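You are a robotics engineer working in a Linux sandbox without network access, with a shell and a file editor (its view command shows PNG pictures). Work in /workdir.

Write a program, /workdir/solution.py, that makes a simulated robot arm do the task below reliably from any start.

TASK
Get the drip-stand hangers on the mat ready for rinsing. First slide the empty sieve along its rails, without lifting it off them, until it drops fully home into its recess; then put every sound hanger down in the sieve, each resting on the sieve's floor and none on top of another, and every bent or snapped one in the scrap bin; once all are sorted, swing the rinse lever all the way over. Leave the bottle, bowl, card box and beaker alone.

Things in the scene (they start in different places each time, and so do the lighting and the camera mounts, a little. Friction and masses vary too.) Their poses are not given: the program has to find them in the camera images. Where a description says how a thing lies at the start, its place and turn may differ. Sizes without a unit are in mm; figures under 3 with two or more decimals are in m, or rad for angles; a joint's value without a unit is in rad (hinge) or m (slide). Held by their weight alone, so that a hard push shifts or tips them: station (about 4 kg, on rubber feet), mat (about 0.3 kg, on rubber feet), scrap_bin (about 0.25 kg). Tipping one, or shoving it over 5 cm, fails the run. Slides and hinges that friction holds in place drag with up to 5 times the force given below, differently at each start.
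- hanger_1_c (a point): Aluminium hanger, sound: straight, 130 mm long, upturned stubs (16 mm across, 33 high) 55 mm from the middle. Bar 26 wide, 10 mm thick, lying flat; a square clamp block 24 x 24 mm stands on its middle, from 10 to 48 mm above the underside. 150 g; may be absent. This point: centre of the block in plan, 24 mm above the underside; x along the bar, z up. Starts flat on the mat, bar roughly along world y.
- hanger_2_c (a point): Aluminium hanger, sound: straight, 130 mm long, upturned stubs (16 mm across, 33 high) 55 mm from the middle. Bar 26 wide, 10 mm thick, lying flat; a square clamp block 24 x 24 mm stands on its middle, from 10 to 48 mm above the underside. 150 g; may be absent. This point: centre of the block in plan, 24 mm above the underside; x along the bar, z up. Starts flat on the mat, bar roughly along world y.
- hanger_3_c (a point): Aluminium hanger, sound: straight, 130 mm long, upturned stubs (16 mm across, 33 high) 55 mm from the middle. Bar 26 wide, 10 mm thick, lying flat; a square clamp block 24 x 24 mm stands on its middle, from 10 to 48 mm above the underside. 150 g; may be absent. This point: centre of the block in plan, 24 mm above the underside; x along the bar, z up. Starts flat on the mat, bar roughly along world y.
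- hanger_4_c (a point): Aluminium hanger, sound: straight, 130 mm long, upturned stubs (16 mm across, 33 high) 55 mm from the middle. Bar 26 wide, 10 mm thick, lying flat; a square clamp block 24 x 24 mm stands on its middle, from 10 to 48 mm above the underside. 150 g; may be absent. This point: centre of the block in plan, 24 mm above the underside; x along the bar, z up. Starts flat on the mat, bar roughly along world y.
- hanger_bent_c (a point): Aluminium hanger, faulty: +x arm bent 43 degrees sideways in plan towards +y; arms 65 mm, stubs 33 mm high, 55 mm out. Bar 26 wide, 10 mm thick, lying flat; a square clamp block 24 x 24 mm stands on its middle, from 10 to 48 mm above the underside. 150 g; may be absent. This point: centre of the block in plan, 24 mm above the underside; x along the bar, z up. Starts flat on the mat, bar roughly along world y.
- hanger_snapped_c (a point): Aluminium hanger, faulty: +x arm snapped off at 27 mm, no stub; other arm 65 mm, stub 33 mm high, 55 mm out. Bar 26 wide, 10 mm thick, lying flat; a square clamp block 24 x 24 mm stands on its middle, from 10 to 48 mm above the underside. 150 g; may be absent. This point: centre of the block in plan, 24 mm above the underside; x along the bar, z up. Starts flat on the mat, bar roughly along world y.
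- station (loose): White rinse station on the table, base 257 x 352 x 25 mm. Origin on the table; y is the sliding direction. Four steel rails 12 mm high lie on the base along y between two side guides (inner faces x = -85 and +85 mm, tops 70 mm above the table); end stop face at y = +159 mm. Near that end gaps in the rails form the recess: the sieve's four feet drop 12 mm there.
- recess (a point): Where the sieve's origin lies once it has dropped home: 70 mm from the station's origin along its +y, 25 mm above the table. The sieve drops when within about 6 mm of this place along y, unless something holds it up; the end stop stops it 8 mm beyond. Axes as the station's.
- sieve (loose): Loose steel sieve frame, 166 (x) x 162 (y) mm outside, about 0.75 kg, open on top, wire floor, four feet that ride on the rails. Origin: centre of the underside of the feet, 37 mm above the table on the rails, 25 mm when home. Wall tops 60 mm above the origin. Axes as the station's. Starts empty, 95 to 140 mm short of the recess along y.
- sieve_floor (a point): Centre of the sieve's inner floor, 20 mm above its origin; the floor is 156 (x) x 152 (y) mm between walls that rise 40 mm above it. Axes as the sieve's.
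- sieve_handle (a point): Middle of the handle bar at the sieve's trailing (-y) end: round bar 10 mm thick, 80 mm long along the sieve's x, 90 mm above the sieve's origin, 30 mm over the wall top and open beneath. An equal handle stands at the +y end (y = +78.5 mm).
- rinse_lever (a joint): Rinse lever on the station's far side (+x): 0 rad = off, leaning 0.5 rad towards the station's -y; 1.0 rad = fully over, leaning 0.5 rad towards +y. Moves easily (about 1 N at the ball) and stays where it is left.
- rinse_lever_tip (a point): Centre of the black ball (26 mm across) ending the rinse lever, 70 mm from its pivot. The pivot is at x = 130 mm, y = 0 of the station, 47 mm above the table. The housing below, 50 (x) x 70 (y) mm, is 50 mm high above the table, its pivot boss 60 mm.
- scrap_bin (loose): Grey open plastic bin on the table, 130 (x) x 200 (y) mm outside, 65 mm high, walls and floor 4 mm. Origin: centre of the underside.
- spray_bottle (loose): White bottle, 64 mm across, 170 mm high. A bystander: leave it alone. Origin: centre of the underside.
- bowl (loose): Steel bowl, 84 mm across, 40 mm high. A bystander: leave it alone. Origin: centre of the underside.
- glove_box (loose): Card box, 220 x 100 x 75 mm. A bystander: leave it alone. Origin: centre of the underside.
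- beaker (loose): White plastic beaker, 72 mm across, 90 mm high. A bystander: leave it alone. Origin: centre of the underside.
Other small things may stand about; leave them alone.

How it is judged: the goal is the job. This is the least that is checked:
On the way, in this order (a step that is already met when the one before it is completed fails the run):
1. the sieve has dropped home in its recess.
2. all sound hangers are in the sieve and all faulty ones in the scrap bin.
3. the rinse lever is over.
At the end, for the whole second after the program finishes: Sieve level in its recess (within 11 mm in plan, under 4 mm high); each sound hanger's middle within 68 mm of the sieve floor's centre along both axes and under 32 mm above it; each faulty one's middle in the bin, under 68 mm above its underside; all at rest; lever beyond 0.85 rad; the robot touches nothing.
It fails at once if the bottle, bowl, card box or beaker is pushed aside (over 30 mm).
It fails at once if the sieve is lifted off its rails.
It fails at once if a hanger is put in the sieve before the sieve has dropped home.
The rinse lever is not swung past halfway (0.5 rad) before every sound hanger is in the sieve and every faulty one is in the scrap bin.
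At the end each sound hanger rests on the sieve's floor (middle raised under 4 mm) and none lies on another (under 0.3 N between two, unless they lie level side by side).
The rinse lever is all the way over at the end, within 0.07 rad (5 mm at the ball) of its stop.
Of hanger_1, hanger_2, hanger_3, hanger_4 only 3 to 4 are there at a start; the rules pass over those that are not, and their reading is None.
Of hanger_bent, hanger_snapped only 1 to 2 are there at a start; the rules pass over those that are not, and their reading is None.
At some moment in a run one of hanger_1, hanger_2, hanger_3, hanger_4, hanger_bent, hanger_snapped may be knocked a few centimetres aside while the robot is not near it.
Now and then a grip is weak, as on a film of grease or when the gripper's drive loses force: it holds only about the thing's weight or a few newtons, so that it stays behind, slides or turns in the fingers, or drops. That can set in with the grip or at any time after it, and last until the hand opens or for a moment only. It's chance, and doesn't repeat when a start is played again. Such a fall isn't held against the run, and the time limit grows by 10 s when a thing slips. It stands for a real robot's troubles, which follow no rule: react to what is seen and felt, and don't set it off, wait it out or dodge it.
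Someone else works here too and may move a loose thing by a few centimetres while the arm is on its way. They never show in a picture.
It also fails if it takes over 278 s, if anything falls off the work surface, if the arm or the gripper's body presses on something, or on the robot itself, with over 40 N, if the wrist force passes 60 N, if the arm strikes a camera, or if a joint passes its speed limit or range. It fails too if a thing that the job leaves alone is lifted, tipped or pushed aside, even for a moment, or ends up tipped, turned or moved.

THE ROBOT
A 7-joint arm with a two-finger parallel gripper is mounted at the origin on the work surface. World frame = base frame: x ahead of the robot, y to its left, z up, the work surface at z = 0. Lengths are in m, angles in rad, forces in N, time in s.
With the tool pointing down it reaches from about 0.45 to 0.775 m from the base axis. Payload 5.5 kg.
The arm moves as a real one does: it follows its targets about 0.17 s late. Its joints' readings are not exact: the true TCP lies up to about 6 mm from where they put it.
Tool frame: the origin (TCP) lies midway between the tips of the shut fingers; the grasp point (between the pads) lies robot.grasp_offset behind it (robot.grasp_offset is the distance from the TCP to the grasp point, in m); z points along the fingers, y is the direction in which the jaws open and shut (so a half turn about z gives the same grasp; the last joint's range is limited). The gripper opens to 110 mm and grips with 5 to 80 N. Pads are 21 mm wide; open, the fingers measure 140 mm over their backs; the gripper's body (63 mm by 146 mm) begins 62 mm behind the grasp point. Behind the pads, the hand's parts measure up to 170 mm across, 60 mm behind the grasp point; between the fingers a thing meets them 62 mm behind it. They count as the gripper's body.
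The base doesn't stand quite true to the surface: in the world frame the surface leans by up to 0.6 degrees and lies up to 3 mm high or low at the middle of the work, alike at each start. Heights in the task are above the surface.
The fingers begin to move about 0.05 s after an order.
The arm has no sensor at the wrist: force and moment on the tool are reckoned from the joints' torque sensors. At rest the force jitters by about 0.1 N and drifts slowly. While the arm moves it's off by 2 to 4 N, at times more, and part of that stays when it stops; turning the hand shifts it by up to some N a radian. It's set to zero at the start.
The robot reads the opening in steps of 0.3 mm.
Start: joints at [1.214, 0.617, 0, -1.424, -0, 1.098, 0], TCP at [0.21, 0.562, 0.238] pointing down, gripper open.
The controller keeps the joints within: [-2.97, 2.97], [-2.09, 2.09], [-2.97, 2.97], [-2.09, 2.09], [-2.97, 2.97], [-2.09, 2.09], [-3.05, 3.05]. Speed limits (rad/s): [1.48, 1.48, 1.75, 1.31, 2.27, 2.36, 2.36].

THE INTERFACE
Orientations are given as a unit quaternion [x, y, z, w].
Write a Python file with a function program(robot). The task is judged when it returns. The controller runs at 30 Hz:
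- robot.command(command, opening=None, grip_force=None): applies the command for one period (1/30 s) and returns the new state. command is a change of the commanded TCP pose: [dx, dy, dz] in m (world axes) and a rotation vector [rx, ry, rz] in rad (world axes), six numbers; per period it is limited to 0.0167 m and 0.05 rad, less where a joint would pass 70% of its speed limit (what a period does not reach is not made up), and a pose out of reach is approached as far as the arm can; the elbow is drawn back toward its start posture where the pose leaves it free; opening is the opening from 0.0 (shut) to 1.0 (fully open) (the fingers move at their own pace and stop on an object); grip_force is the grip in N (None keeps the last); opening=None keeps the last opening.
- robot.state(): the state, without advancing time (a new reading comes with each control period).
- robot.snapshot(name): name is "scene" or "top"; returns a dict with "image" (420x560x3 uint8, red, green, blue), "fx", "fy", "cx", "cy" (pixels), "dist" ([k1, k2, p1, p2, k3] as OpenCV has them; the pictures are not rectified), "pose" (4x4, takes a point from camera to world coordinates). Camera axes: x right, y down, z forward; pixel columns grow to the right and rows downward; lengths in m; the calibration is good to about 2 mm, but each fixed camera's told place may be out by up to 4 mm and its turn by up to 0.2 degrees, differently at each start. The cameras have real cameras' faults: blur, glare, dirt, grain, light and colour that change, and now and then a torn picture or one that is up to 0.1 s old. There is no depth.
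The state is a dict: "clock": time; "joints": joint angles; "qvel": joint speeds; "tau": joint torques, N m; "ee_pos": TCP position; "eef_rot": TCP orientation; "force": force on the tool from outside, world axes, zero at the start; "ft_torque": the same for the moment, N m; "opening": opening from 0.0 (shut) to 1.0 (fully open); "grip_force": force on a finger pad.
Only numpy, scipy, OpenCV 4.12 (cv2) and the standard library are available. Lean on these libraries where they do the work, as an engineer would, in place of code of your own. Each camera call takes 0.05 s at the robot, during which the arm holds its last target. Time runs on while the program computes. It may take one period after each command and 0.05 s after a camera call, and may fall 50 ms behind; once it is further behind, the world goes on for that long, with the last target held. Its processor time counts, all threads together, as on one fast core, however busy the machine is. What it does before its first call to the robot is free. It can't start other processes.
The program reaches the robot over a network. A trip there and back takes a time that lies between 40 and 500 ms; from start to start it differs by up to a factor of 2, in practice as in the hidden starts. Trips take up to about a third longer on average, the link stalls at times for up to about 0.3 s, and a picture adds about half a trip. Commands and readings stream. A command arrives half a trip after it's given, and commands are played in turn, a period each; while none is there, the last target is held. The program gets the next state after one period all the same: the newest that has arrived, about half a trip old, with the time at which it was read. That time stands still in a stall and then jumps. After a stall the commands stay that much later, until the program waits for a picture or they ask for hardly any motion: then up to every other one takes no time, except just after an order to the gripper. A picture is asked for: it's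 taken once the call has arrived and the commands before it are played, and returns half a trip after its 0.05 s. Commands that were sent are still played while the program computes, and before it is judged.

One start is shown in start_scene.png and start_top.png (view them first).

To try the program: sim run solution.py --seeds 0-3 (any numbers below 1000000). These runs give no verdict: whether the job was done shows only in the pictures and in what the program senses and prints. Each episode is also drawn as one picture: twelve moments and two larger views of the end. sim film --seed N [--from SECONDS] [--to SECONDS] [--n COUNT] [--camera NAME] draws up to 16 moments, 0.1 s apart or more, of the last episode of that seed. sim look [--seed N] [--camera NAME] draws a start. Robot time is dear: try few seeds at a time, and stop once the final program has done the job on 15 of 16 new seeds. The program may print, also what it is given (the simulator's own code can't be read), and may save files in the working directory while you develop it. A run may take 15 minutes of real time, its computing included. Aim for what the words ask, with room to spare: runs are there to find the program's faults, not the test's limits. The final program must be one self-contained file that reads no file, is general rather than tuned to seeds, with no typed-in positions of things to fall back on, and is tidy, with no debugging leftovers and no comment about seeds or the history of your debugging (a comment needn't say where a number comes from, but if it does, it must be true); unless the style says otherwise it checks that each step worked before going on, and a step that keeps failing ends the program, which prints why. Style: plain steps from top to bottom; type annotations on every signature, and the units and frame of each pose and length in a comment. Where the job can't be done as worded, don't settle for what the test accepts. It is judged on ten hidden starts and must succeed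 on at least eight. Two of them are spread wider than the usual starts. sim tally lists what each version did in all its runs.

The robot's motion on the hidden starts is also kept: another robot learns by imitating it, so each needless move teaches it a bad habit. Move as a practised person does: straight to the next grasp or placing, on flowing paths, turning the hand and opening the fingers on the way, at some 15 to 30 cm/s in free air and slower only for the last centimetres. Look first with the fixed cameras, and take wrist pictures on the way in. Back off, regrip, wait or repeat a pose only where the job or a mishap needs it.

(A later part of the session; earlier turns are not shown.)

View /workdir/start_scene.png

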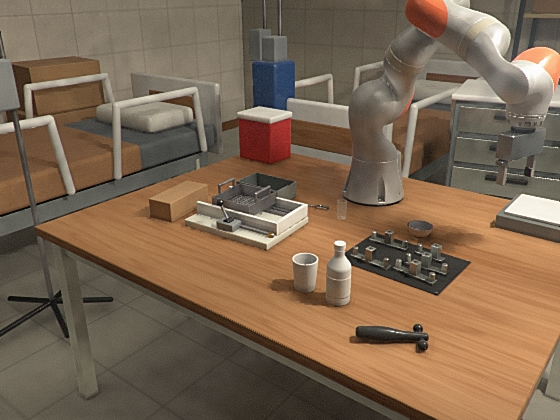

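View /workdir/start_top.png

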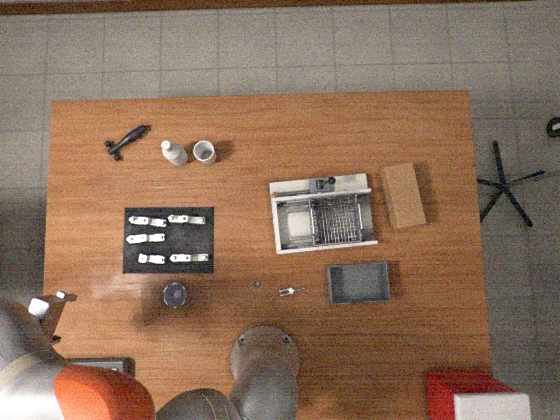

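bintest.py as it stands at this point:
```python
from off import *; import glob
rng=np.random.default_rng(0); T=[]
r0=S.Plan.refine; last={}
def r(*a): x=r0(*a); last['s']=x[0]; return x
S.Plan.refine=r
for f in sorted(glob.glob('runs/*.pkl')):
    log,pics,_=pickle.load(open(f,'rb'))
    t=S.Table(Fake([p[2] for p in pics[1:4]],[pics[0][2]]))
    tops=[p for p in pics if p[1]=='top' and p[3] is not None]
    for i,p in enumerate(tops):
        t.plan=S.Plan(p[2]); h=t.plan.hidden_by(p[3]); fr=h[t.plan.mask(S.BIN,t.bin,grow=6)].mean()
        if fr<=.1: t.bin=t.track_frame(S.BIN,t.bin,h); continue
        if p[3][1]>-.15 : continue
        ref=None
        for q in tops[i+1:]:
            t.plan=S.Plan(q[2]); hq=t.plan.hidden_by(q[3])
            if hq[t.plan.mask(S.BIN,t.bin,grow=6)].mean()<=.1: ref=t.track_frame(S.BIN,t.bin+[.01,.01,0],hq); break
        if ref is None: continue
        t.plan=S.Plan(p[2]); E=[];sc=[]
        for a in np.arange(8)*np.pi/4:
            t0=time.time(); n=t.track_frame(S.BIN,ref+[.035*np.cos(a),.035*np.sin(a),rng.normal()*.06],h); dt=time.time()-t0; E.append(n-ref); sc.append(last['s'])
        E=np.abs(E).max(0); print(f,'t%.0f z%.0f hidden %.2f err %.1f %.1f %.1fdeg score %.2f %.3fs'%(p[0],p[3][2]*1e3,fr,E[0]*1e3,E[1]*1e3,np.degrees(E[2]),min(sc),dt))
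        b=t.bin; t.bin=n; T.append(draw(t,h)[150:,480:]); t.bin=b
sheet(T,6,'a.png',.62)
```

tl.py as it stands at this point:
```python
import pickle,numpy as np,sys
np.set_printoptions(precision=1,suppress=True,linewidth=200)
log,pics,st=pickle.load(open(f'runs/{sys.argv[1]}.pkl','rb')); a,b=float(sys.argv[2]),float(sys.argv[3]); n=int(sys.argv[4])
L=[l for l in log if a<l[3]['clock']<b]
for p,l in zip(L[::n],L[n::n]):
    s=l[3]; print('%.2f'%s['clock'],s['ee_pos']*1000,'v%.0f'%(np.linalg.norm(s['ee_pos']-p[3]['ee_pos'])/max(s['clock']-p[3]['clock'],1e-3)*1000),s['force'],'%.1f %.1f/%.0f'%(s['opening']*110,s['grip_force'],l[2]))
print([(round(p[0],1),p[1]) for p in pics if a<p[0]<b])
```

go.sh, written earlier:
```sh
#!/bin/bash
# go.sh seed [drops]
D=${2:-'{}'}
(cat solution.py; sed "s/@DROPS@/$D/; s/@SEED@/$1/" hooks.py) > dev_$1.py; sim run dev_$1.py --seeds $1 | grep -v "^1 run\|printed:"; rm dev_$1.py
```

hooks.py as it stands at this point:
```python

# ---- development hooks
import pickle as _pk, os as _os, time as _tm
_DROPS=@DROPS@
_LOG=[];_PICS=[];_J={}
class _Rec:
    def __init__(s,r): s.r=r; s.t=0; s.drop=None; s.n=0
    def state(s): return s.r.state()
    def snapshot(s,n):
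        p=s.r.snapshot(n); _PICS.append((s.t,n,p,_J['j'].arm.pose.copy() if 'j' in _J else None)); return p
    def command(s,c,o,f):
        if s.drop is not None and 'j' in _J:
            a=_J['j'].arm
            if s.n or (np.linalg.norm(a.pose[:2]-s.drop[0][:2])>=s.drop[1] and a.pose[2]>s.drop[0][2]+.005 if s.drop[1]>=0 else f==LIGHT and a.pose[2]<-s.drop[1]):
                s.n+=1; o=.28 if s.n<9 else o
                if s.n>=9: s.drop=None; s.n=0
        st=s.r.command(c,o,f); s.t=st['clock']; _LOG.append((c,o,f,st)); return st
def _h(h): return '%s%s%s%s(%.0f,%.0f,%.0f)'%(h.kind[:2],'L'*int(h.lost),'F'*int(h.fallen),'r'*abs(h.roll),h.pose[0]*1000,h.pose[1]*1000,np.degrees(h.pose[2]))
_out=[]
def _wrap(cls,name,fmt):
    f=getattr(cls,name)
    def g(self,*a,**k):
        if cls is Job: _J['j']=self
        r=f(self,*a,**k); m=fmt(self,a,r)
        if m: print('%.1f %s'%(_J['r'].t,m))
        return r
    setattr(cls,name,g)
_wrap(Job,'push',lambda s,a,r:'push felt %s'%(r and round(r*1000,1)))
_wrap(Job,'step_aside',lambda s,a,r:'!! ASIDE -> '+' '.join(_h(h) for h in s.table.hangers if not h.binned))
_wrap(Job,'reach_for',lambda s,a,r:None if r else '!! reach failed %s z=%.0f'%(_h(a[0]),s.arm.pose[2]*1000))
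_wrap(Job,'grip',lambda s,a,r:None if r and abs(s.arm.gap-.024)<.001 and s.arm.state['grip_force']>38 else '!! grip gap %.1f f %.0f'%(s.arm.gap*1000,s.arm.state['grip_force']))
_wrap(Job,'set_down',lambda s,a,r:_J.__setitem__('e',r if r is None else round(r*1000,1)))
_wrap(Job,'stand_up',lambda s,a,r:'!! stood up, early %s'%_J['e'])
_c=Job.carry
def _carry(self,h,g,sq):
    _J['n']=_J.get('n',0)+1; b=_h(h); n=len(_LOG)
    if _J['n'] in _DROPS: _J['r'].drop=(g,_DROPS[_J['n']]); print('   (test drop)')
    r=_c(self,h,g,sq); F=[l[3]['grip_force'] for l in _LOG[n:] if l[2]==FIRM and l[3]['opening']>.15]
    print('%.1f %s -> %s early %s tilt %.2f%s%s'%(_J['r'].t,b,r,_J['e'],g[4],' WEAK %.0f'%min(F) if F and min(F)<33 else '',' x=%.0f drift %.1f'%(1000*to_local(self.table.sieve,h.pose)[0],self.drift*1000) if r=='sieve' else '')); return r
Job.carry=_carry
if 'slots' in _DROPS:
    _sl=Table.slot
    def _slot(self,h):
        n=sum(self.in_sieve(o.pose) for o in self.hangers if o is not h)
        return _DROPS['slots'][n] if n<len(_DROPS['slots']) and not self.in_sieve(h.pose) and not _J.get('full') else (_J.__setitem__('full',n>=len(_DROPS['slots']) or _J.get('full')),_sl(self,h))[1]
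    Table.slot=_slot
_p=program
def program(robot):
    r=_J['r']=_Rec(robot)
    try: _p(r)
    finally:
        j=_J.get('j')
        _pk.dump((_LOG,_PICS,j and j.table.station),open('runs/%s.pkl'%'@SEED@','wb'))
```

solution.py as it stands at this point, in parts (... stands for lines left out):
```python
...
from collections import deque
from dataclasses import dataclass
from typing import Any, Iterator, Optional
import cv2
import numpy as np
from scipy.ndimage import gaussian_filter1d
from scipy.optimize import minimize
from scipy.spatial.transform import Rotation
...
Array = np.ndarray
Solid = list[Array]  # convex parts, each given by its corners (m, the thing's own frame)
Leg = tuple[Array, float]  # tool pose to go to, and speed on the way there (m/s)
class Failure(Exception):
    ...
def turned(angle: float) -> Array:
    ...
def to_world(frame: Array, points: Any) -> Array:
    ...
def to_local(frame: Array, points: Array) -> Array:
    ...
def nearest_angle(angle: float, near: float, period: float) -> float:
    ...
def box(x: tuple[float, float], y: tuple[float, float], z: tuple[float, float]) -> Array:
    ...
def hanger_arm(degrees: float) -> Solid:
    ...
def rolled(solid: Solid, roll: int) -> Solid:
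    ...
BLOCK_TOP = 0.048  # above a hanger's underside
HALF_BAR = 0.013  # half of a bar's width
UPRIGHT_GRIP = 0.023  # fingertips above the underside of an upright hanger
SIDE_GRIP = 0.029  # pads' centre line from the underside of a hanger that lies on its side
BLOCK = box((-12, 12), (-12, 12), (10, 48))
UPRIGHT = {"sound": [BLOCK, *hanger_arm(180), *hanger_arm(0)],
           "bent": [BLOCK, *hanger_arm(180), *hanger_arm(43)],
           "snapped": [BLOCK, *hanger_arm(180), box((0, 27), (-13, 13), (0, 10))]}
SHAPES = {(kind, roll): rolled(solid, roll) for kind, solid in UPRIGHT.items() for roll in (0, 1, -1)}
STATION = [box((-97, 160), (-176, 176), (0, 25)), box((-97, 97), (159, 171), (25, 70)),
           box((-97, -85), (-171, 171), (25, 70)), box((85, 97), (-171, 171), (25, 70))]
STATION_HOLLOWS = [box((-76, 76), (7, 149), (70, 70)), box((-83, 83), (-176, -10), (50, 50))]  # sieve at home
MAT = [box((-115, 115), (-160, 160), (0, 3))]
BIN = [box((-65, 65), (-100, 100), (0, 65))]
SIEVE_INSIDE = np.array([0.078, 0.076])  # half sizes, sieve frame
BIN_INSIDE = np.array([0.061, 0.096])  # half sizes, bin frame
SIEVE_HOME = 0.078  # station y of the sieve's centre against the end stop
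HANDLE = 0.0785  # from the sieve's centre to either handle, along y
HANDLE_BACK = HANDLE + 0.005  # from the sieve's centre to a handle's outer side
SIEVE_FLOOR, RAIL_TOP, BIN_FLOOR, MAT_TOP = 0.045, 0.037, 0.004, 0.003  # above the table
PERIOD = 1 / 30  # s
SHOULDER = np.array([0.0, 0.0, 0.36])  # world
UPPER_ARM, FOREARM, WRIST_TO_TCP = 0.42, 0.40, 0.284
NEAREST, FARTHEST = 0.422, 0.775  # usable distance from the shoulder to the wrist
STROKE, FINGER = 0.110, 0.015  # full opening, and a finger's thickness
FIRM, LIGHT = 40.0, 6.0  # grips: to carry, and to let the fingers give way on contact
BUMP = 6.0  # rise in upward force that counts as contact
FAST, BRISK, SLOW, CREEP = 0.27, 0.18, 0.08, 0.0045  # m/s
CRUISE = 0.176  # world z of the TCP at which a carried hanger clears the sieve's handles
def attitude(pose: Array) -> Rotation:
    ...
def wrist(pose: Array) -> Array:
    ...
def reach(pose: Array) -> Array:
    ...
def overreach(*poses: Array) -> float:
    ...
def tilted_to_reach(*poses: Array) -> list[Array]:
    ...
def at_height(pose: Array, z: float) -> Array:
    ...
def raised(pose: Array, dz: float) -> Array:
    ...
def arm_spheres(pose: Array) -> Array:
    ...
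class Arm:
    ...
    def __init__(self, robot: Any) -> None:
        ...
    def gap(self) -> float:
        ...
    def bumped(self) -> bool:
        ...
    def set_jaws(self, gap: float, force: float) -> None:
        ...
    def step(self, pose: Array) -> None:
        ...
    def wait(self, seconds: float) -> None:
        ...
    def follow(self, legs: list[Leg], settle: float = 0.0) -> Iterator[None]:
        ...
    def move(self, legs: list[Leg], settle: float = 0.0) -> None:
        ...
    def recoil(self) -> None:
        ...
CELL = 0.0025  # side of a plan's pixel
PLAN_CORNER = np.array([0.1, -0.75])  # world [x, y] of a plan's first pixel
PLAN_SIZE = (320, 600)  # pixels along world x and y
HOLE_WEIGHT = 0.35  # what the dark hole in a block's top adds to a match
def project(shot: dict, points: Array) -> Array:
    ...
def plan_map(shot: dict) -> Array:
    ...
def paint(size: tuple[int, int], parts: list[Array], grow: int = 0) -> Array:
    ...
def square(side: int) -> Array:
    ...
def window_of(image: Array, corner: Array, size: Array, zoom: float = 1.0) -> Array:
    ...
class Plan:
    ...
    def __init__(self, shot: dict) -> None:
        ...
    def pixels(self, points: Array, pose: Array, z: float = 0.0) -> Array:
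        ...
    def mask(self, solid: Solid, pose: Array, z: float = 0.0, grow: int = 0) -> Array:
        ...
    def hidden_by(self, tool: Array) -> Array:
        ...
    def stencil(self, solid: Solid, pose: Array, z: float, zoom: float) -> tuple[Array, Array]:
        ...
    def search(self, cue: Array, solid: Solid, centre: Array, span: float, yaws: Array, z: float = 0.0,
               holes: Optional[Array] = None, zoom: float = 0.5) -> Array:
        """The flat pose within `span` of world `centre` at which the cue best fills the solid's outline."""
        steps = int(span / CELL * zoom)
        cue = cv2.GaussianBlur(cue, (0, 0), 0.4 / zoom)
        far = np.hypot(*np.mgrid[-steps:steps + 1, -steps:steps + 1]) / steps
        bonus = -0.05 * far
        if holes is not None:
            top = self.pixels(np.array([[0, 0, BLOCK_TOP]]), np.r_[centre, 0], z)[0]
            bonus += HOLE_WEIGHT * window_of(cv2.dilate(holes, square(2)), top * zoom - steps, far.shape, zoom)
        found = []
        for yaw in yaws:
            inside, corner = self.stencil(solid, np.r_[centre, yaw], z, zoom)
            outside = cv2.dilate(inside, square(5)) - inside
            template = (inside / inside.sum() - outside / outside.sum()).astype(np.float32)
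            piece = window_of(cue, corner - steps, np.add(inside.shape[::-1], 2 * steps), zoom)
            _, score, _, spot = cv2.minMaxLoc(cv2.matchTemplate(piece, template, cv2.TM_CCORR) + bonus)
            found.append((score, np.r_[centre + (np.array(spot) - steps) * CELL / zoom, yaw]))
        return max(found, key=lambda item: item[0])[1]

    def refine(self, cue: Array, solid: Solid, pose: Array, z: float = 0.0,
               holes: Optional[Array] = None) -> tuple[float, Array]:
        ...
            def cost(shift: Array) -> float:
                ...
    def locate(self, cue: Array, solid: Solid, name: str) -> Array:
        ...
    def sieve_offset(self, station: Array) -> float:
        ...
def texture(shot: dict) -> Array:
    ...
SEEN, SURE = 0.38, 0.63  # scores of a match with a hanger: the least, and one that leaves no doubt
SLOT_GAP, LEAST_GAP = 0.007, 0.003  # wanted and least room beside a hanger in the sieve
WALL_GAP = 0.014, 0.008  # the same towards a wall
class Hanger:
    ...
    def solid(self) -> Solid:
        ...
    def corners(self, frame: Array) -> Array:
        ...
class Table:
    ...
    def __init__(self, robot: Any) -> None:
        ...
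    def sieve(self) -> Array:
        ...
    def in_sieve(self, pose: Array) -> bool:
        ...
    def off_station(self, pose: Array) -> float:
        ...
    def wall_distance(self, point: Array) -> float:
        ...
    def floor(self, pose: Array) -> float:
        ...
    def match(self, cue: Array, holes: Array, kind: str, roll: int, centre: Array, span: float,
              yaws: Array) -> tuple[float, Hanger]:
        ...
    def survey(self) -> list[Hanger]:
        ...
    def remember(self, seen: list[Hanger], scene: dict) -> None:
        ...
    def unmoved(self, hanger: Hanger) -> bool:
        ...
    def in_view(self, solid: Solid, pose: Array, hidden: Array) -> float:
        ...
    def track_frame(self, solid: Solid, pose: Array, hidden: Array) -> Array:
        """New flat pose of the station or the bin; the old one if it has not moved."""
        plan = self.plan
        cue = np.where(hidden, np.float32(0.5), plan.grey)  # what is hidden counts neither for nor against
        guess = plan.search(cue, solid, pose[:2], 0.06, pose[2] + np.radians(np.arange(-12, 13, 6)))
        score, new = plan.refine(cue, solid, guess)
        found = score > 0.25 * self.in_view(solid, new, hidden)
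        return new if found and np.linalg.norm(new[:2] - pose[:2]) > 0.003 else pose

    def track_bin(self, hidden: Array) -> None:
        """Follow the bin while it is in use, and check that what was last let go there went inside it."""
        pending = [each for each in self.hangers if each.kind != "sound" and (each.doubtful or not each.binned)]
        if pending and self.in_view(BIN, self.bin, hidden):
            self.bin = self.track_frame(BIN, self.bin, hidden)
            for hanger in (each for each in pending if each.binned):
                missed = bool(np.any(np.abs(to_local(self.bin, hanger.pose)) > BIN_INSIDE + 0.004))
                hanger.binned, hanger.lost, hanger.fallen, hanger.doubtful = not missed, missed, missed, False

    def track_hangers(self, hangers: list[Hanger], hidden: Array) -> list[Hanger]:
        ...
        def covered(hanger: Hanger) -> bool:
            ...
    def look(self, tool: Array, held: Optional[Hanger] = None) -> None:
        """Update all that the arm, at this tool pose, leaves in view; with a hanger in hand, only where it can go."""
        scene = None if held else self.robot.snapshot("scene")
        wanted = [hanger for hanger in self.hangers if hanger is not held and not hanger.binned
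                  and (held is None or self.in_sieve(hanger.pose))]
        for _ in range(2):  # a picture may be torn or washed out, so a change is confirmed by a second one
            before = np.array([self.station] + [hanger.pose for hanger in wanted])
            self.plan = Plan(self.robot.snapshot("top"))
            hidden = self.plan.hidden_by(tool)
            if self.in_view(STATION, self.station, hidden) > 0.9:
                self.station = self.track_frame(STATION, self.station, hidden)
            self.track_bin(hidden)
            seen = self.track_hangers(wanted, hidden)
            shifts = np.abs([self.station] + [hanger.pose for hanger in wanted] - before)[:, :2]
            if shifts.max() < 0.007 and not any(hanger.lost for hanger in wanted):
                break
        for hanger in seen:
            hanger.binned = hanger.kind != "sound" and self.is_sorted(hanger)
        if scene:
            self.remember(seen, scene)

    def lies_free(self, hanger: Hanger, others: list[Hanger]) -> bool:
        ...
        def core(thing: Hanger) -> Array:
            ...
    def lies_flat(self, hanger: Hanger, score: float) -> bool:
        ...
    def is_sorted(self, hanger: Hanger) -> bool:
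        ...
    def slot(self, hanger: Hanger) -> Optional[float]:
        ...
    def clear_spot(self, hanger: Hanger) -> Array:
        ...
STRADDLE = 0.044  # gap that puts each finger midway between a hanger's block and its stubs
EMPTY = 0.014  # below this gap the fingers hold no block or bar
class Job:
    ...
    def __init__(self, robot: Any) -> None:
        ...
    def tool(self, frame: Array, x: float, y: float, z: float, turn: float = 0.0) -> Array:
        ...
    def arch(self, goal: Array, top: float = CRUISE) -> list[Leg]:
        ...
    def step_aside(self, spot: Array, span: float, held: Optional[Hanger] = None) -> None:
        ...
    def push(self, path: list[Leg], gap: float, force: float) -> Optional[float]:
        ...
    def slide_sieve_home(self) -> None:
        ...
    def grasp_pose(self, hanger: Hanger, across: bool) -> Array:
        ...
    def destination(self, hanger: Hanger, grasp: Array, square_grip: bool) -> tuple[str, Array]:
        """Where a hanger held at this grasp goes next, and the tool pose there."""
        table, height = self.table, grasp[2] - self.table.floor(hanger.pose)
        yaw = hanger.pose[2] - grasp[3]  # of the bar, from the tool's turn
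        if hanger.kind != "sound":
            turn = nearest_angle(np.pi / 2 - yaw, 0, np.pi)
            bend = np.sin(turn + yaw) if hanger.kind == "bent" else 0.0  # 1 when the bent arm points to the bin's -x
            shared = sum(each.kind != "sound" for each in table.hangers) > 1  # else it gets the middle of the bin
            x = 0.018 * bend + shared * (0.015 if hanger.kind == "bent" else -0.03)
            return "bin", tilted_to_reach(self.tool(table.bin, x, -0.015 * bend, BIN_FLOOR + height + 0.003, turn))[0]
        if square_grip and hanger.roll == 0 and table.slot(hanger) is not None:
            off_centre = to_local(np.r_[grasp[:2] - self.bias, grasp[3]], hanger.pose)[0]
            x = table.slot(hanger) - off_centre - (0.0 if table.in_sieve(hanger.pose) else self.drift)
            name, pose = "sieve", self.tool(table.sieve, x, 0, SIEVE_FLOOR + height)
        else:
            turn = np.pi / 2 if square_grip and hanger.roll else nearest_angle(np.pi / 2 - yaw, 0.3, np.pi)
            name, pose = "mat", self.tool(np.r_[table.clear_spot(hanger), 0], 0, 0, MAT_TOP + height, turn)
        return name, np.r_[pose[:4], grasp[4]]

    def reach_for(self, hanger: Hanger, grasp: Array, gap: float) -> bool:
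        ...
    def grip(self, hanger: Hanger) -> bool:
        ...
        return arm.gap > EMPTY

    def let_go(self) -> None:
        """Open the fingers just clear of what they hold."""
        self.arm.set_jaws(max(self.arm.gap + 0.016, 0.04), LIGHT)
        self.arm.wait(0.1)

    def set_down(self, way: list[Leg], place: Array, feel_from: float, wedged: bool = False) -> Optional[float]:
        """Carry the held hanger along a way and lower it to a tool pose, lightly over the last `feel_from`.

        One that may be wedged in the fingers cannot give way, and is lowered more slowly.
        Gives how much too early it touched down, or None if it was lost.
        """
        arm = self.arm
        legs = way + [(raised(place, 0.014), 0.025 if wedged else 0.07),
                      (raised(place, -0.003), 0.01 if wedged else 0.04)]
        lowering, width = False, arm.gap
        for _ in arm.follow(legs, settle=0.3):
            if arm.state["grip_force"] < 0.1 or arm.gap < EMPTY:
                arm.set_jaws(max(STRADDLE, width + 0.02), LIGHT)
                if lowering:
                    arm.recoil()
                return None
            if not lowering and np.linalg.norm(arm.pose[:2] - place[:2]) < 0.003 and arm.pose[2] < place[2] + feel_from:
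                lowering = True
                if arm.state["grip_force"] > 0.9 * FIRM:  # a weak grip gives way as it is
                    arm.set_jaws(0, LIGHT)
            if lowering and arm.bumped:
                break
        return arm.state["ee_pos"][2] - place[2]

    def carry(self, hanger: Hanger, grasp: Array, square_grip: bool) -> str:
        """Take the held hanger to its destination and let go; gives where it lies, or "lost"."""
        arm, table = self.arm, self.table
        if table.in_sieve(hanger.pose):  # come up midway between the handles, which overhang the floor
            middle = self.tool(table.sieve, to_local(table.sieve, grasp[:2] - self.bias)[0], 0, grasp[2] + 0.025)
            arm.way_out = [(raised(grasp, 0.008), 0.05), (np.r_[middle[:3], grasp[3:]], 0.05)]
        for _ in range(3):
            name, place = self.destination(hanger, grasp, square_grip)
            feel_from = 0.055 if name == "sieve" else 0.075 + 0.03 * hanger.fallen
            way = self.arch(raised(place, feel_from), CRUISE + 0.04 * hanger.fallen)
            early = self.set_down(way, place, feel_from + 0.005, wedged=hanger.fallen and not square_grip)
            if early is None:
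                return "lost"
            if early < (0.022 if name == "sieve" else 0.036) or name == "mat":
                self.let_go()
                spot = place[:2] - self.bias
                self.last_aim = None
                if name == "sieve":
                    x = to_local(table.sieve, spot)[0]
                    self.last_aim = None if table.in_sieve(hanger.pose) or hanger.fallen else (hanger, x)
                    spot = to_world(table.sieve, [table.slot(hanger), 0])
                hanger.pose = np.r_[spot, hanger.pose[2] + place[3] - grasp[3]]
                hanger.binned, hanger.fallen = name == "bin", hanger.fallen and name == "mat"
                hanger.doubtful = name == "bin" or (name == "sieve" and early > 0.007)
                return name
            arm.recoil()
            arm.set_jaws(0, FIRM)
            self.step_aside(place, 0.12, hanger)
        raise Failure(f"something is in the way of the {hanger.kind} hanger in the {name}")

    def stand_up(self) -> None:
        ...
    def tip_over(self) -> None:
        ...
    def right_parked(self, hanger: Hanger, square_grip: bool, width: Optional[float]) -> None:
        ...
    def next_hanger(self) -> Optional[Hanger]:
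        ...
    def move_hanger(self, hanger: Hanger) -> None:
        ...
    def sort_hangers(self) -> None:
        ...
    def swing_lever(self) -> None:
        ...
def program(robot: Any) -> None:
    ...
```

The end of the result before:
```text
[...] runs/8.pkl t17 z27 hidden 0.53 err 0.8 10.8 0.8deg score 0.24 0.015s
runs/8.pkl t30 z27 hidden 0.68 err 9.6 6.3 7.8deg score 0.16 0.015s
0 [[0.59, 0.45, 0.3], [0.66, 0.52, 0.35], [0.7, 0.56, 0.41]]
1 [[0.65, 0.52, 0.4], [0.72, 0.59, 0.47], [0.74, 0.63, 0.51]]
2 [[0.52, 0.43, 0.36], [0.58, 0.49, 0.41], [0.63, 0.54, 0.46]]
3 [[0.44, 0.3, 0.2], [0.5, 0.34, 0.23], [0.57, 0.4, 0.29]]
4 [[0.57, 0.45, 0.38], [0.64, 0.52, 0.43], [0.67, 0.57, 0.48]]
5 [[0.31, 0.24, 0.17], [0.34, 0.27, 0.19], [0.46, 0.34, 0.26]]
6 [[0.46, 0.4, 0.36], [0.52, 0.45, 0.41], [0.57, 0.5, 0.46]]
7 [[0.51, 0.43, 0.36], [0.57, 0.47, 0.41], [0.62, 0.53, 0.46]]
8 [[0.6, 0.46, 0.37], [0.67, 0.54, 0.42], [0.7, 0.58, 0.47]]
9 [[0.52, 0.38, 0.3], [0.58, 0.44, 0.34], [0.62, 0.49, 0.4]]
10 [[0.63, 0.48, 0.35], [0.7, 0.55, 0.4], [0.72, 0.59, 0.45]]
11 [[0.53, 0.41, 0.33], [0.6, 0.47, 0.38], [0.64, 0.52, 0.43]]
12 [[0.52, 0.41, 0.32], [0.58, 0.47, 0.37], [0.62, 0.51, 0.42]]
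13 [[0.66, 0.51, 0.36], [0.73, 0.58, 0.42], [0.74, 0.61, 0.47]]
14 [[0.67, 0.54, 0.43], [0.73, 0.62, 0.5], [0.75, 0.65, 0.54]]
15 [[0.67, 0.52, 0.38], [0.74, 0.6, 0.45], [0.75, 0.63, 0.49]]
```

```bash
cd /workdir && python3 - <<'E'
s=open('solution.py').read()
def rep(a,b):
    global s
    assert s.count(a)==1,(a,s.count(a))
    s=s.replace(a,b)
rep('''        cue = np.where(hidden, np.float32(0.5), plan.grey)  # what is hidden counts neither for nor against
        guess = plan.search(cue, solid, pose[:2], 0.06, pose[2] + np.radians(np.arange(-12, 13, 6)))
''','''        # Fill in what is hidden from its surroundings, so that the arm's outline makes no edge.
        shown = (~hidden).astype(np.float32)
        filled = (cv2.blur(plan.grey * shown, (9, 9)) + 0.01) / (cv2.blur(shown, (9, 9)) + 0.02)
        cue = np.where(hidden, cv2.blur(filled, (5, 5)), plan.grey)
        guess = plan.search(cue, solid, pose[:2], 0.06, pose[2] + np.radians(np.arange(-12, 13, 4)), hollow=True)
''')
rep('''holes: Optional[Array] = None, zoom: float = 0.5) -> Array:
        """The flat pose within `span` of world `centre` at which the cue best fills the solid's outline."""
''','''holes: Optional[Array] = None, zoom: float = 0.5, hollow: bool = False) -> Array:
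        """The flat pose within `span` of world `centre` at which the cue best fills the solid's outline, or its rim."""
''')
rep('''            template = (inside /''','''            if hollow:
                inside -= cv2.erode(inside, square(5))
            template = (inside /''')
open('solution.py','w').write(s)
E
python3 bintest.py
```

```text
runs/0.pkl t18 z25 hidden 0.69 err 2.5 0.2 0.8deg score 0.15 0.025s
runs/101.pkl t18 z27 hidden 0.72 err 11.4 3.8 8.0deg score 0.14 0.038s
runs/102.pkl t18 z27 hidden 0.51 err 0.5 10.1 0.8deg score 0.22 0.019s
runs/102.pkl t18 z27 hidden 0.51 err 0.6 10.2 0.8deg score 0.22 0.021s
runs/102.pkl t30 z27 hidden 0.64 err 24.7 24.7 2.2deg score 0.10 0.032s
runs/103.pkl t18 z27 hidden 0.56 err 1.1 12.5 0.4deg score 0.25 0.027s
runs/13.pkl t17 z27 hidden 0.62 err 1.5 0.5 0.3deg score 0.18 0.023s
runs/13.pkl t51 z200 hidden 0.94 err 92.1 38.2 6.0deg score 0.03 0.023s
runs/13.pkl t51 z200 hidden 0.94 err 91.8 38.4 5.0deg score 0.03 0.023s
runs/20.pkl t16 z200 hidden 0.45 err 1.7 2.2 1.6deg score 0.28 0.026s
runs/20.pkl t16 z200 hidden 0.45 err 1.6 2.2 1.4deg score 0.27 0.030s
runs/20.pkl t25 z12 hidden 0.72 err 71.5 65.4 9.6deg score 0.10 0.026s
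runs/21.pkl t19 z28 hidden 0.63 err 1.1 4.5 0.4deg score 0.14 0.026s
runs/22.pkl t18 z27 hidden 0.53 err 0.2 0.2 0.3deg score 0.23 0.024s
runs/22.pkl t49 z200 hidden 0.74 err 1.2 35.0 2.9deg score 0.06 0.025s
runs/22.pkl t49 z200 hidden 0.74 err 0.7 0.5 0.3deg score 0.07 0.030s
runs/3.pkl t8 z103 hidden 1.00 err 16.0 55.1 22.9deg score 0.03 0.030s
runs/3.pkl t22 z28 hidden 0.79 err 2.6 1.2 0.4deg score 0.15 0.023s
runs/3.pkl t33 z25 hidden 0.78 err 1.8 1.3 0.3deg score 0.14 0.032s
runs/4.pkl t17 z27 hidden 0.54 err 2.5 13.2 0.8deg score 0.21 0.027s
runs/4.pkl t28 z29 hidden 0.63 err 0.5 13.2 1.3deg score 0.19 0.028s
runs/6.pkl t18 z25 hidden 0.63 err 0.6 6.6 0.5deg score 0.20 0.026s
runs/8.pkl t17 z27 hidden 0.53 err 0.7 10.6 0.8deg score 0.24 0.039s
runs/8.pkl t17 z27 hidden 0.53 err 0.8 10.4 0.8deg score 0.24 0.036s
runs/8.pkl t30 z27 hidden 0.68 err 0.9 9.1 1.5deg score 0.17 0.038s
```

```bash
cd /workdir && python3 - <<'E'
s=open('solution.py').read()
def rep(a,b):
    global s
    assert s.count(a)==1,(a,s.count(a))
    s=s.replace(a,b)
rep('''    def track_bin(self, hidden: Array) -> None:
        """Follow the bin while it is in use, and check that what was last let go there went inside it."""
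''','''    def track_bin(self, hidden: Array, least: float) -> None:
        """Follow the bin if this share of it is in view, and check that what was last let go there went inside."""
''')
rep("if pending and self.in_view(BIN, self.bin, hidden):","if pending and self.in_view(BIN, self.bin, hidden) > least:")
rep("            self.track_bin(hidden)\n","            self.track_bin(hidden, 0.3 if held else 0.9)\n")
rep("self.tool(table.bin, x, -0.015 * bend, BIN_FLOOR + height + 0.003, turn))[0]","self.tool(table.bin, x, 0, BIN_FLOOR + height + 0.003, turn))[0]")
rep('''    def set_down(self, way''','''    def still_held(self, width: float) -> bool:
        """Whether a hanger gripped at this width is still in the fingers; if it is not, they open."""
        held = self.arm.state["grip_force"] >= 0.1 and self.arm.gap >= EMPTY
        if not held:
            self.arm.set_jaws(max(STRADDLE, width + 0.02), LIGHT)
        return held

    def approach_bin(self, hanger: Hanger, place: Array) -> bool:
        """Carry the held hanger over the bin and look whether that has been moved; False if the hanger is lost."""
        arm, width = self.arm, self.arm.gap
        # From here the top camera sees the near end and both sides of the bin past the hand.
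        post = tilted_to_reach(np.r_[to_world(self.table.bin, [-0.015, -0.02]), place[2] + 0.125, place[3], 0])[0]
        for _ in arm.follow(self.arch(post, CRUISE + 0.04 * hanger.fallen)):
            if not self.still_held(width):
                return False
        self.table.look(post, hanger)
        return True

    def set_down(self, way''')
rep('''            if arm.state["grip_force"] < 0.1 or arm.gap < EMPTY:
                arm.set_jaws(max(STRADDLE, width + 0.02), LIGHT)
                if lowering:''','''            if not self.still_held(width):
                if lowering:''')
rep('''            if lowering and arm.bumped:
                break
''','''            pried = not wedged and arm.gap > width + 0.0012  # by a hanger that has landed on one end
            if lowering and (arm.bumped or pried):
                break
''')
rep('''            way = self.arch(raised(place, feel_from), CRUISE + 0.04 * hanger.fallen)
''','''            if name != "bin":
                way = self.arch(raised(place, feel_from), CRUISE + 0.04 * hanger.fallen)
            elif self.approach_bin(hanger, place):
                place = self.destination(hanger, grasp, square_grip)[1]
                way = [(raised(place, feel_from + 0.01), 0.15), (raised(place, feel_from), 0.1)]
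            else:
                return "lost"
''')
open('solution.py','w').write(s)
E
grep -n "def carry" -A42 solution.py; awk 'length>120{print FILENAME": "FNR": "length}' solution.py
```

```text
874:    def carry(self, hanger: Hanger, grasp: Array, square_grip: bool) -> str:
875-        """Take the held hanger to its destination and let go; gives where it lies, or "lost"."""
876-        arm, table = self.arm, self.table
877-        if table.in_sieve(hanger.pose):  # come up midway between the handles, which overhang the floor
878-            middle = self.tool(table.sieve, to_local(table.sieve, grasp[:2] - self.bias)[0], 0, grasp[2] + 0.025)
879-            arm.way_out = [(raised(grasp, 0.008), 0.05), (np.r_[middle[:3], grasp[3:]], 0.05)]
880-        for _ in range(3):
881-            name, place = self.destination(hanger, grasp, square_grip)
882-            feel_from = 0.055 if name == "sieve" else 0.075 + 0.03 * hanger.fallen
883-            if name != "bin":
884-                way = self.arch(raised(place, feel_from), CRUISE + 0.04 * hanger.fallen)
885-            elif self.approach_bin(hanger, place):
886-                place = self.destination(hanger, grasp, square_grip)[1]
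887-                way = [(raised(place, feel_from + 0.01), 0.15), (raised(place, feel_from), 0.1)]
888-            else:
889-                return "lost"
890-            early = self.set_down(way, place, feel_from + 0.005, wedged=hanger.fallen and not square_grip)
891-            if early is None:
892-                return "lost"
893-            if early < (0.022 if name == "sieve" else 0.036) or name == "mat":
894-                self.let_go()
895-                spot = place[:2] - self.bias
896-                self.last_aim = None
897-                if name == "sieve":
898-                    x = to_local(table.sieve, spot)[0]
899-                    self.last_aim = None if table.in_sieve(hanger.pose) or hanger.fallen else (hanger, x)
900-                    spot = to_world(table.sieve, [table.slot(hanger), 0])
901-                hanger.pose = np.r_[spot, hanger.pose[2] + place[3] - grasp[3]]
902-                hanger.binned, hanger.fallen = name == "bin", hanger.fallen and name == "mat"
903-                hanger.doubtful = name == "bin" or (name == "sieve" and early > 0.007)
904-                return name
905-            arm.recoil()
906-            arm.set_jaws(0, FIRM)
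907-            self.step_aside(place, 0.12, hanger)
908-        raise Failure(f"something is in the way of the {hanger.kind} hanger in the {name}")
909-
910-    def stand_up(self) -> None:
911-        """Right the hanger between the open fingers, which lies on its side with its block towards turned -x."""
912-        arm = self.arm
913-        start = np.r_[arm.pose[:2], MAT_TOP + 0.012, arm.pose[3], -0.62]
914-        end = np.r_[start[:2], MAT_TOP + SIDE_GRIP, start[3], 0.86]
915-        arm.move([(raised(arm.pose, 0.015), SLOW), (raised(start, 0.006), SLOW)])
916-        for _ in arm.follow([(start, CREEP)], settle=0.15):
```

```bash
cd /workdir && python3 - <<'E'
s=open('solution.py').read()
a="                lowering = True\n"
assert s.count(a)==1
s=s.replace(a,"                lowering, width = True, arm.gap\n")
open('solution.py','w').write(s)
h=open('hooks.py').read()
h=h.replace("_c=Job.carry","""_ab=Job.approach_bin
def _abw(self,*a):
    b=self.table.bin.copy(); r=_ab(self,*a); t=self.table
    print('%.1f bin shift %s view %.2f'%(_J['r'].t,np.round((t.bin-b)*[1e3,1e3,57.3]),t.in_view(BIN,t.bin,t.plan.hidden_by(self.arm.pose)))); return r
Job.approach_bin=_abw
_c=Job.carry""")
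open('hooks.py','w').write(h)
E
./go.sh 203; ./go.sh 102; sim tally | tail -3
```

```text
seed 203: ran (75.5 s, 0.31 s of it while the program computed)
  peaks (forces smoothed over 0.04 s; joint_speed as a share of its limit): {'wrist_N': 29.25, 'joint_speed': 0.53}; upsets: ['hanger_snapped knocked at 14.0 s', 'scrap_bin was moved 23 mm at 16.0 s']
    7.3 push felt -12.4
    16.3 bin shift [-12.  20.  -1.] view 0.72
    18.8 be(443,362,95) -> bin early 2.9 tilt 0.00
    29.1 bin shift [0. 0. 0.] view 0.60
    31.2 snr(276,349,89) -> bin early 9.6 tilt 0.00
    41.5 so(514,362,96) -> sieve early 2.3 tilt 0.00 x=51 drift 0.0
    46.7 so(501,207,95) -> lost early None tilt 0.00 WEAK 0
    52.5 so(501,207,95) -> sieve early 6.8 tilt 0.00 WEAK 13 x=22 drift 4.4
    60.6 so(444,204,91) -> sieve early 3.1 tilt 0.00 x=-14 drift 2.5
    68.8 so(375,218,92) -> sieve early 2.5 tilt 0.00 x=-47 drift 1.9
    73.3 push felt 19.7
seed 203 drawn, picture: /workdir/pics/film_53_203.png
seed 102: ran (72.81 s, 0.48 s of it while the program computed)
  peaks (forces smoothed over 0.04 s; joint_speed as a share of its limit): {'wrist_N': 16.97, 'joint_speed': 0.53}; upsets: ['hanger_4 knocked at 9.4 s', 'scrap_bin was moved 26 mm at 14.7 s']
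    7.1 push felt -11.0
    15.3 bin shift [-25.  -1.  -0.] view 0.58
    17.7 sn(576,311,98) -> bin early 3.3 tilt 0.00
    28.9 bin shift [-1. -9. -0.] view 0.64
    31.3 be(549,459,110) -> bin early 3.0 tilt 0.00
    40.8 so(516,291,95) -> sieve early 1.6 tilt 0.00 x=51 drift 0.0
    49.6 so(479,449,104) -> sieve early 3.1 tilt 0.00 x=19 drift 1.6
    58.4 so(450,457,104) -> sieve early 3.2 tilt 0.00 x=-13 drift 2.7
    66.2 so(446,282,111) -> sieve early 1.4 tilt 0.00 x=-45 drift 3.6
    70.5 push felt 20.7
seed 102 drawn, picture: /workdir/pics/film_54_102.png
version 27, dev_203.py: 1 runs, on seeds 203; peak wrist force 29 N, highest fall 2 mm, largest shift of a thing to be left alone 0 mm
version 28, dev_102.py: 1 runs, on seeds 102; peak wrist force 17 N, highest fall 5 mm, largest shift of a thing to be left alone 0 mm
The program as it stands hasn't run.
```

```bash
cd /workdir && python3 - <<'E'
import pickle,numpy as np
log,_,_=pickle.load(open('runs/203.pkl','rb'))
F=np.array([np.linalg.norm(l[3]['force']) for l in log]);T=np.array([l[3]['clock'] for l in log])
print([(round(t,1),round(f)) for t,f in zip(T,F) if f>19][::3])
E
python3 tl.py 203 28.0 31.6 3
```

```text
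[(np.float64(25.3), 23), (np.float64(25.4), 28), (np.float64(25.5), 30), (np.float64(72.1), 20)]
28.12 [390.3 -51.5 176. ] v269 [-0.2  4.5 -1.9] 23.4 39.8/40
28.22 [385.3 -78.  176. ] v269 [-0.9  4.6 -2.5] 23.4 39.8/40
28.32 [ 378.7 -104.1  176. ] v269 [-1.2  3.2 -2.5] 23.4 39.8/40
28.42 [ 370.4 -129.7  176. ] v270 [-1.1  3.7 -3.2] 23.4 39.8/40
28.52 [ 359.4 -156.8  176. ] v270 [-0.6  3.4 -1.9] 23.4 39.8/40
28.62 [ 347.7 -181.1  176. ] v270 [-1.4  3.9 -1.8] 23.4 39.8/40
28.72 [ 335.5 -202.5  175.9] v269 [ 0.8  3.8 -2.9] 23.4 39.8/40
28.82 [ 320.9 -225.1  175.8] v269 [-0.6  2.5 -2.2] 23.4 39.8/40
28.92 [ 305.4 -246.4  174.5] v264 [-0.9  2.8 -0.7] 23.4 39.8/40
29.02 [ 290.  -267.7  168.7] v248 [-1.5  2.9 -0.9] 23.4 39.8/40
29.12 [ 280.2 -283.3  160.1] v222 [-2.6  1.9 -1.3] 23.4 39.8/40
29.45 [ 269.5 -307.1  140.9] v97 [-1.5  2.3 -2.3] 23.4 39.8/40
29.55 [ 269.3 -307.8  140.2] v10 [-0.6  3.2 -1.5] 23.4 39.8/40
29.66 [ 268.4 -307.6  138.1] v21 [-0.6  1.8  0.2] 23.4 39.8/40
29.75 [ 265.8 -306.   132.1] v74 [-0.3  2.4 -0.7] 23.4 39.8/40
29.86 [ 261.  -302.8  120.8] v117 [-1.5  1.8 -0.2] 23.4 39.8/40
29.94 [ 257.1 -300.2  110.8] v133 [-1.3  2.5  0. ] 24.0 5.9/6
30.06 [ 253.7 -297.9   97.8] v117 [-1.8  3.1 -1.9] 23.7 6.0/6
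30.15 [ 252.6 -297.2   89.5] v92 [-0.8  2.7 -1. ] 23.7 6.0/6
30.25 [ 252.1 -297.    81.7] v78 [-0.1  3.1 -1.7] 23.7 6.0/6
30.35 [ 252.  -297.    74.4] v73 [-2.1  2.8 -1.5] 23.7 6.0/6
30.46 [ 252.  -297.    66.8] v71 [-2.6  2.7 -0.1] 23.7 6.0/6
30.56 [ 252.  -297.    59.7] v70 [-2.3  3.3 -0.6] 23.7 6.0/6
30.65 [ 252.  -297.    53.3] v70 [-2.1  3.5 -0.5] 23.7 6.0/6
30.75 [ 251.9 -297.    46.3] v70 [-1.6  2.1 -0.5] 23.7 6.0/6
30.86 [ 251.9 -297.    38.8] v70 [-1.5  3.3 -0.5] 23.7 6.0/6
30.95 [ 251.9 -297.    32.9] v64 [-2.3  3.8  3.1] 24.0 6.0/6
31.06 [ 251.9 -297.    27.2] v53 [-2.9  3.8  5.2] 24.0 6.1/6
31.15 [ 252.1 -297.2   23.2] v44 [-1.3  2.5 13.1] 24.5 6.2/6
31.57 [ 251.9 -296.9   14.7] v21 [-2.1  2.6  0.4] 40.3 0.0/6
[(29.1, 'top'), (31.2, 'scene'), (31.2, 'top')]
```

```bash
cd /workdir && python3 tl.py 203 24.2 26.3 2
```

```text
24.33 [275.7 342.1  58.7] v22 [-1.   2.5  0.2] 44.1 0.0/6
24.38 [275.8 342.1  58. ] v16 [-1.3  2.4  0.7] 44.1 0.0/6
24.47 [275.8 342.1  54.8] v35 [-1.6  2.2  1.3] 44.1 0.0/6
24.53 [275.8 342.2  50.9] v59 [-1.5  2.3  1.6] 44.1 0.0/6
24.60 [275.8 342.2  46.2] v70 [-1.6  3.   1.5] 44.1 0.0/6
24.67 [275.8 342.2  41.2] v75 [-0.9  3.3  0.3] 44.1 0.0/6
24.74 [275.8 342.2  35.3] v78 [-0.5  3.   0.2] 44.1 0.0/6
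24.80 [275.8 342.2  30.7] v79 [-1.4  2.9  0.2] 44.1 0.0/6
24.87 [275.8 342.2  25.4] v80 [-1.3  2.6 -0.1] 44.1 0.0/6
24.93 [275.8 342.2  20.4] v75 [-1.4  2.3 -1.1] 44.1 0.0/6
25.01 [275.8 342.1  15.9] v60 [-1.2  2.4 -0.9] 44.1 0.0/40
25.28 [275.8 342.1  11.4] v16 [-3.8  0.9 23.1] 23.4 39.9/40
25.35 [275.8 342.2  11.4] v0 [-4.5  0.  26.9] 23.4 39.9/40
25.42 [275.8 342.2  11.4] v0 [-5.  -0.3 28.7] 23.4 39.9/40
25.49 [275.7 342.2  11.3] v1 [-5.5 -0.2 29.6] 23.4 39.9/40
25.55 [275.7 342.2  11.4] v1 [-5.4  0.4 26.6] 23.4 39.9/40
25.62 [275.8 342.2  11.6] v3 [-0.8  3.6 -1.2] 23.4 39.8/40
25.68 [275.8 342.   12.6] v17 [-1.4  3.1 -3.9] 23.4 39.8/40
25.75 [275.7 342.   15.5] v44 [-1.8  3.1 -4.8] 23.4 39.8/40
25.82 [275.7 342.   20.9] v80 [-0.3  2.8 -5.3] 23.4 39.8/40
25.88 [275.7 342.   28.6] v117 [-1.5  2.2 -4.3] 23.4 39.8/40
25.95 [275.8 342.1  38.4] v146 [-0.6  2.9 -5.3] 23.4 39.8/40
26.02 [275.9 342.2  50.7] v164 [-0.9  3.3 -4.5] 23.4 39.8/40
26.08 [276.  342.3  60.7] v173 [-1.7  3.7 -3.4] 23.4 39.8/40
26.15 [276.  342.2  72.4] v176 [-1.2  2.4 -3.3] 23.4 39.8/40
26.22 [276.  341.5  84.2] v177 [-0.8  2.3 -3.2] 23.4 39.8/40
26.28 [276.  339.3  95.8] v177 [-1.7  4.3 -3.3] 23.4 39.8/40
[(25.0, 'top')]
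```

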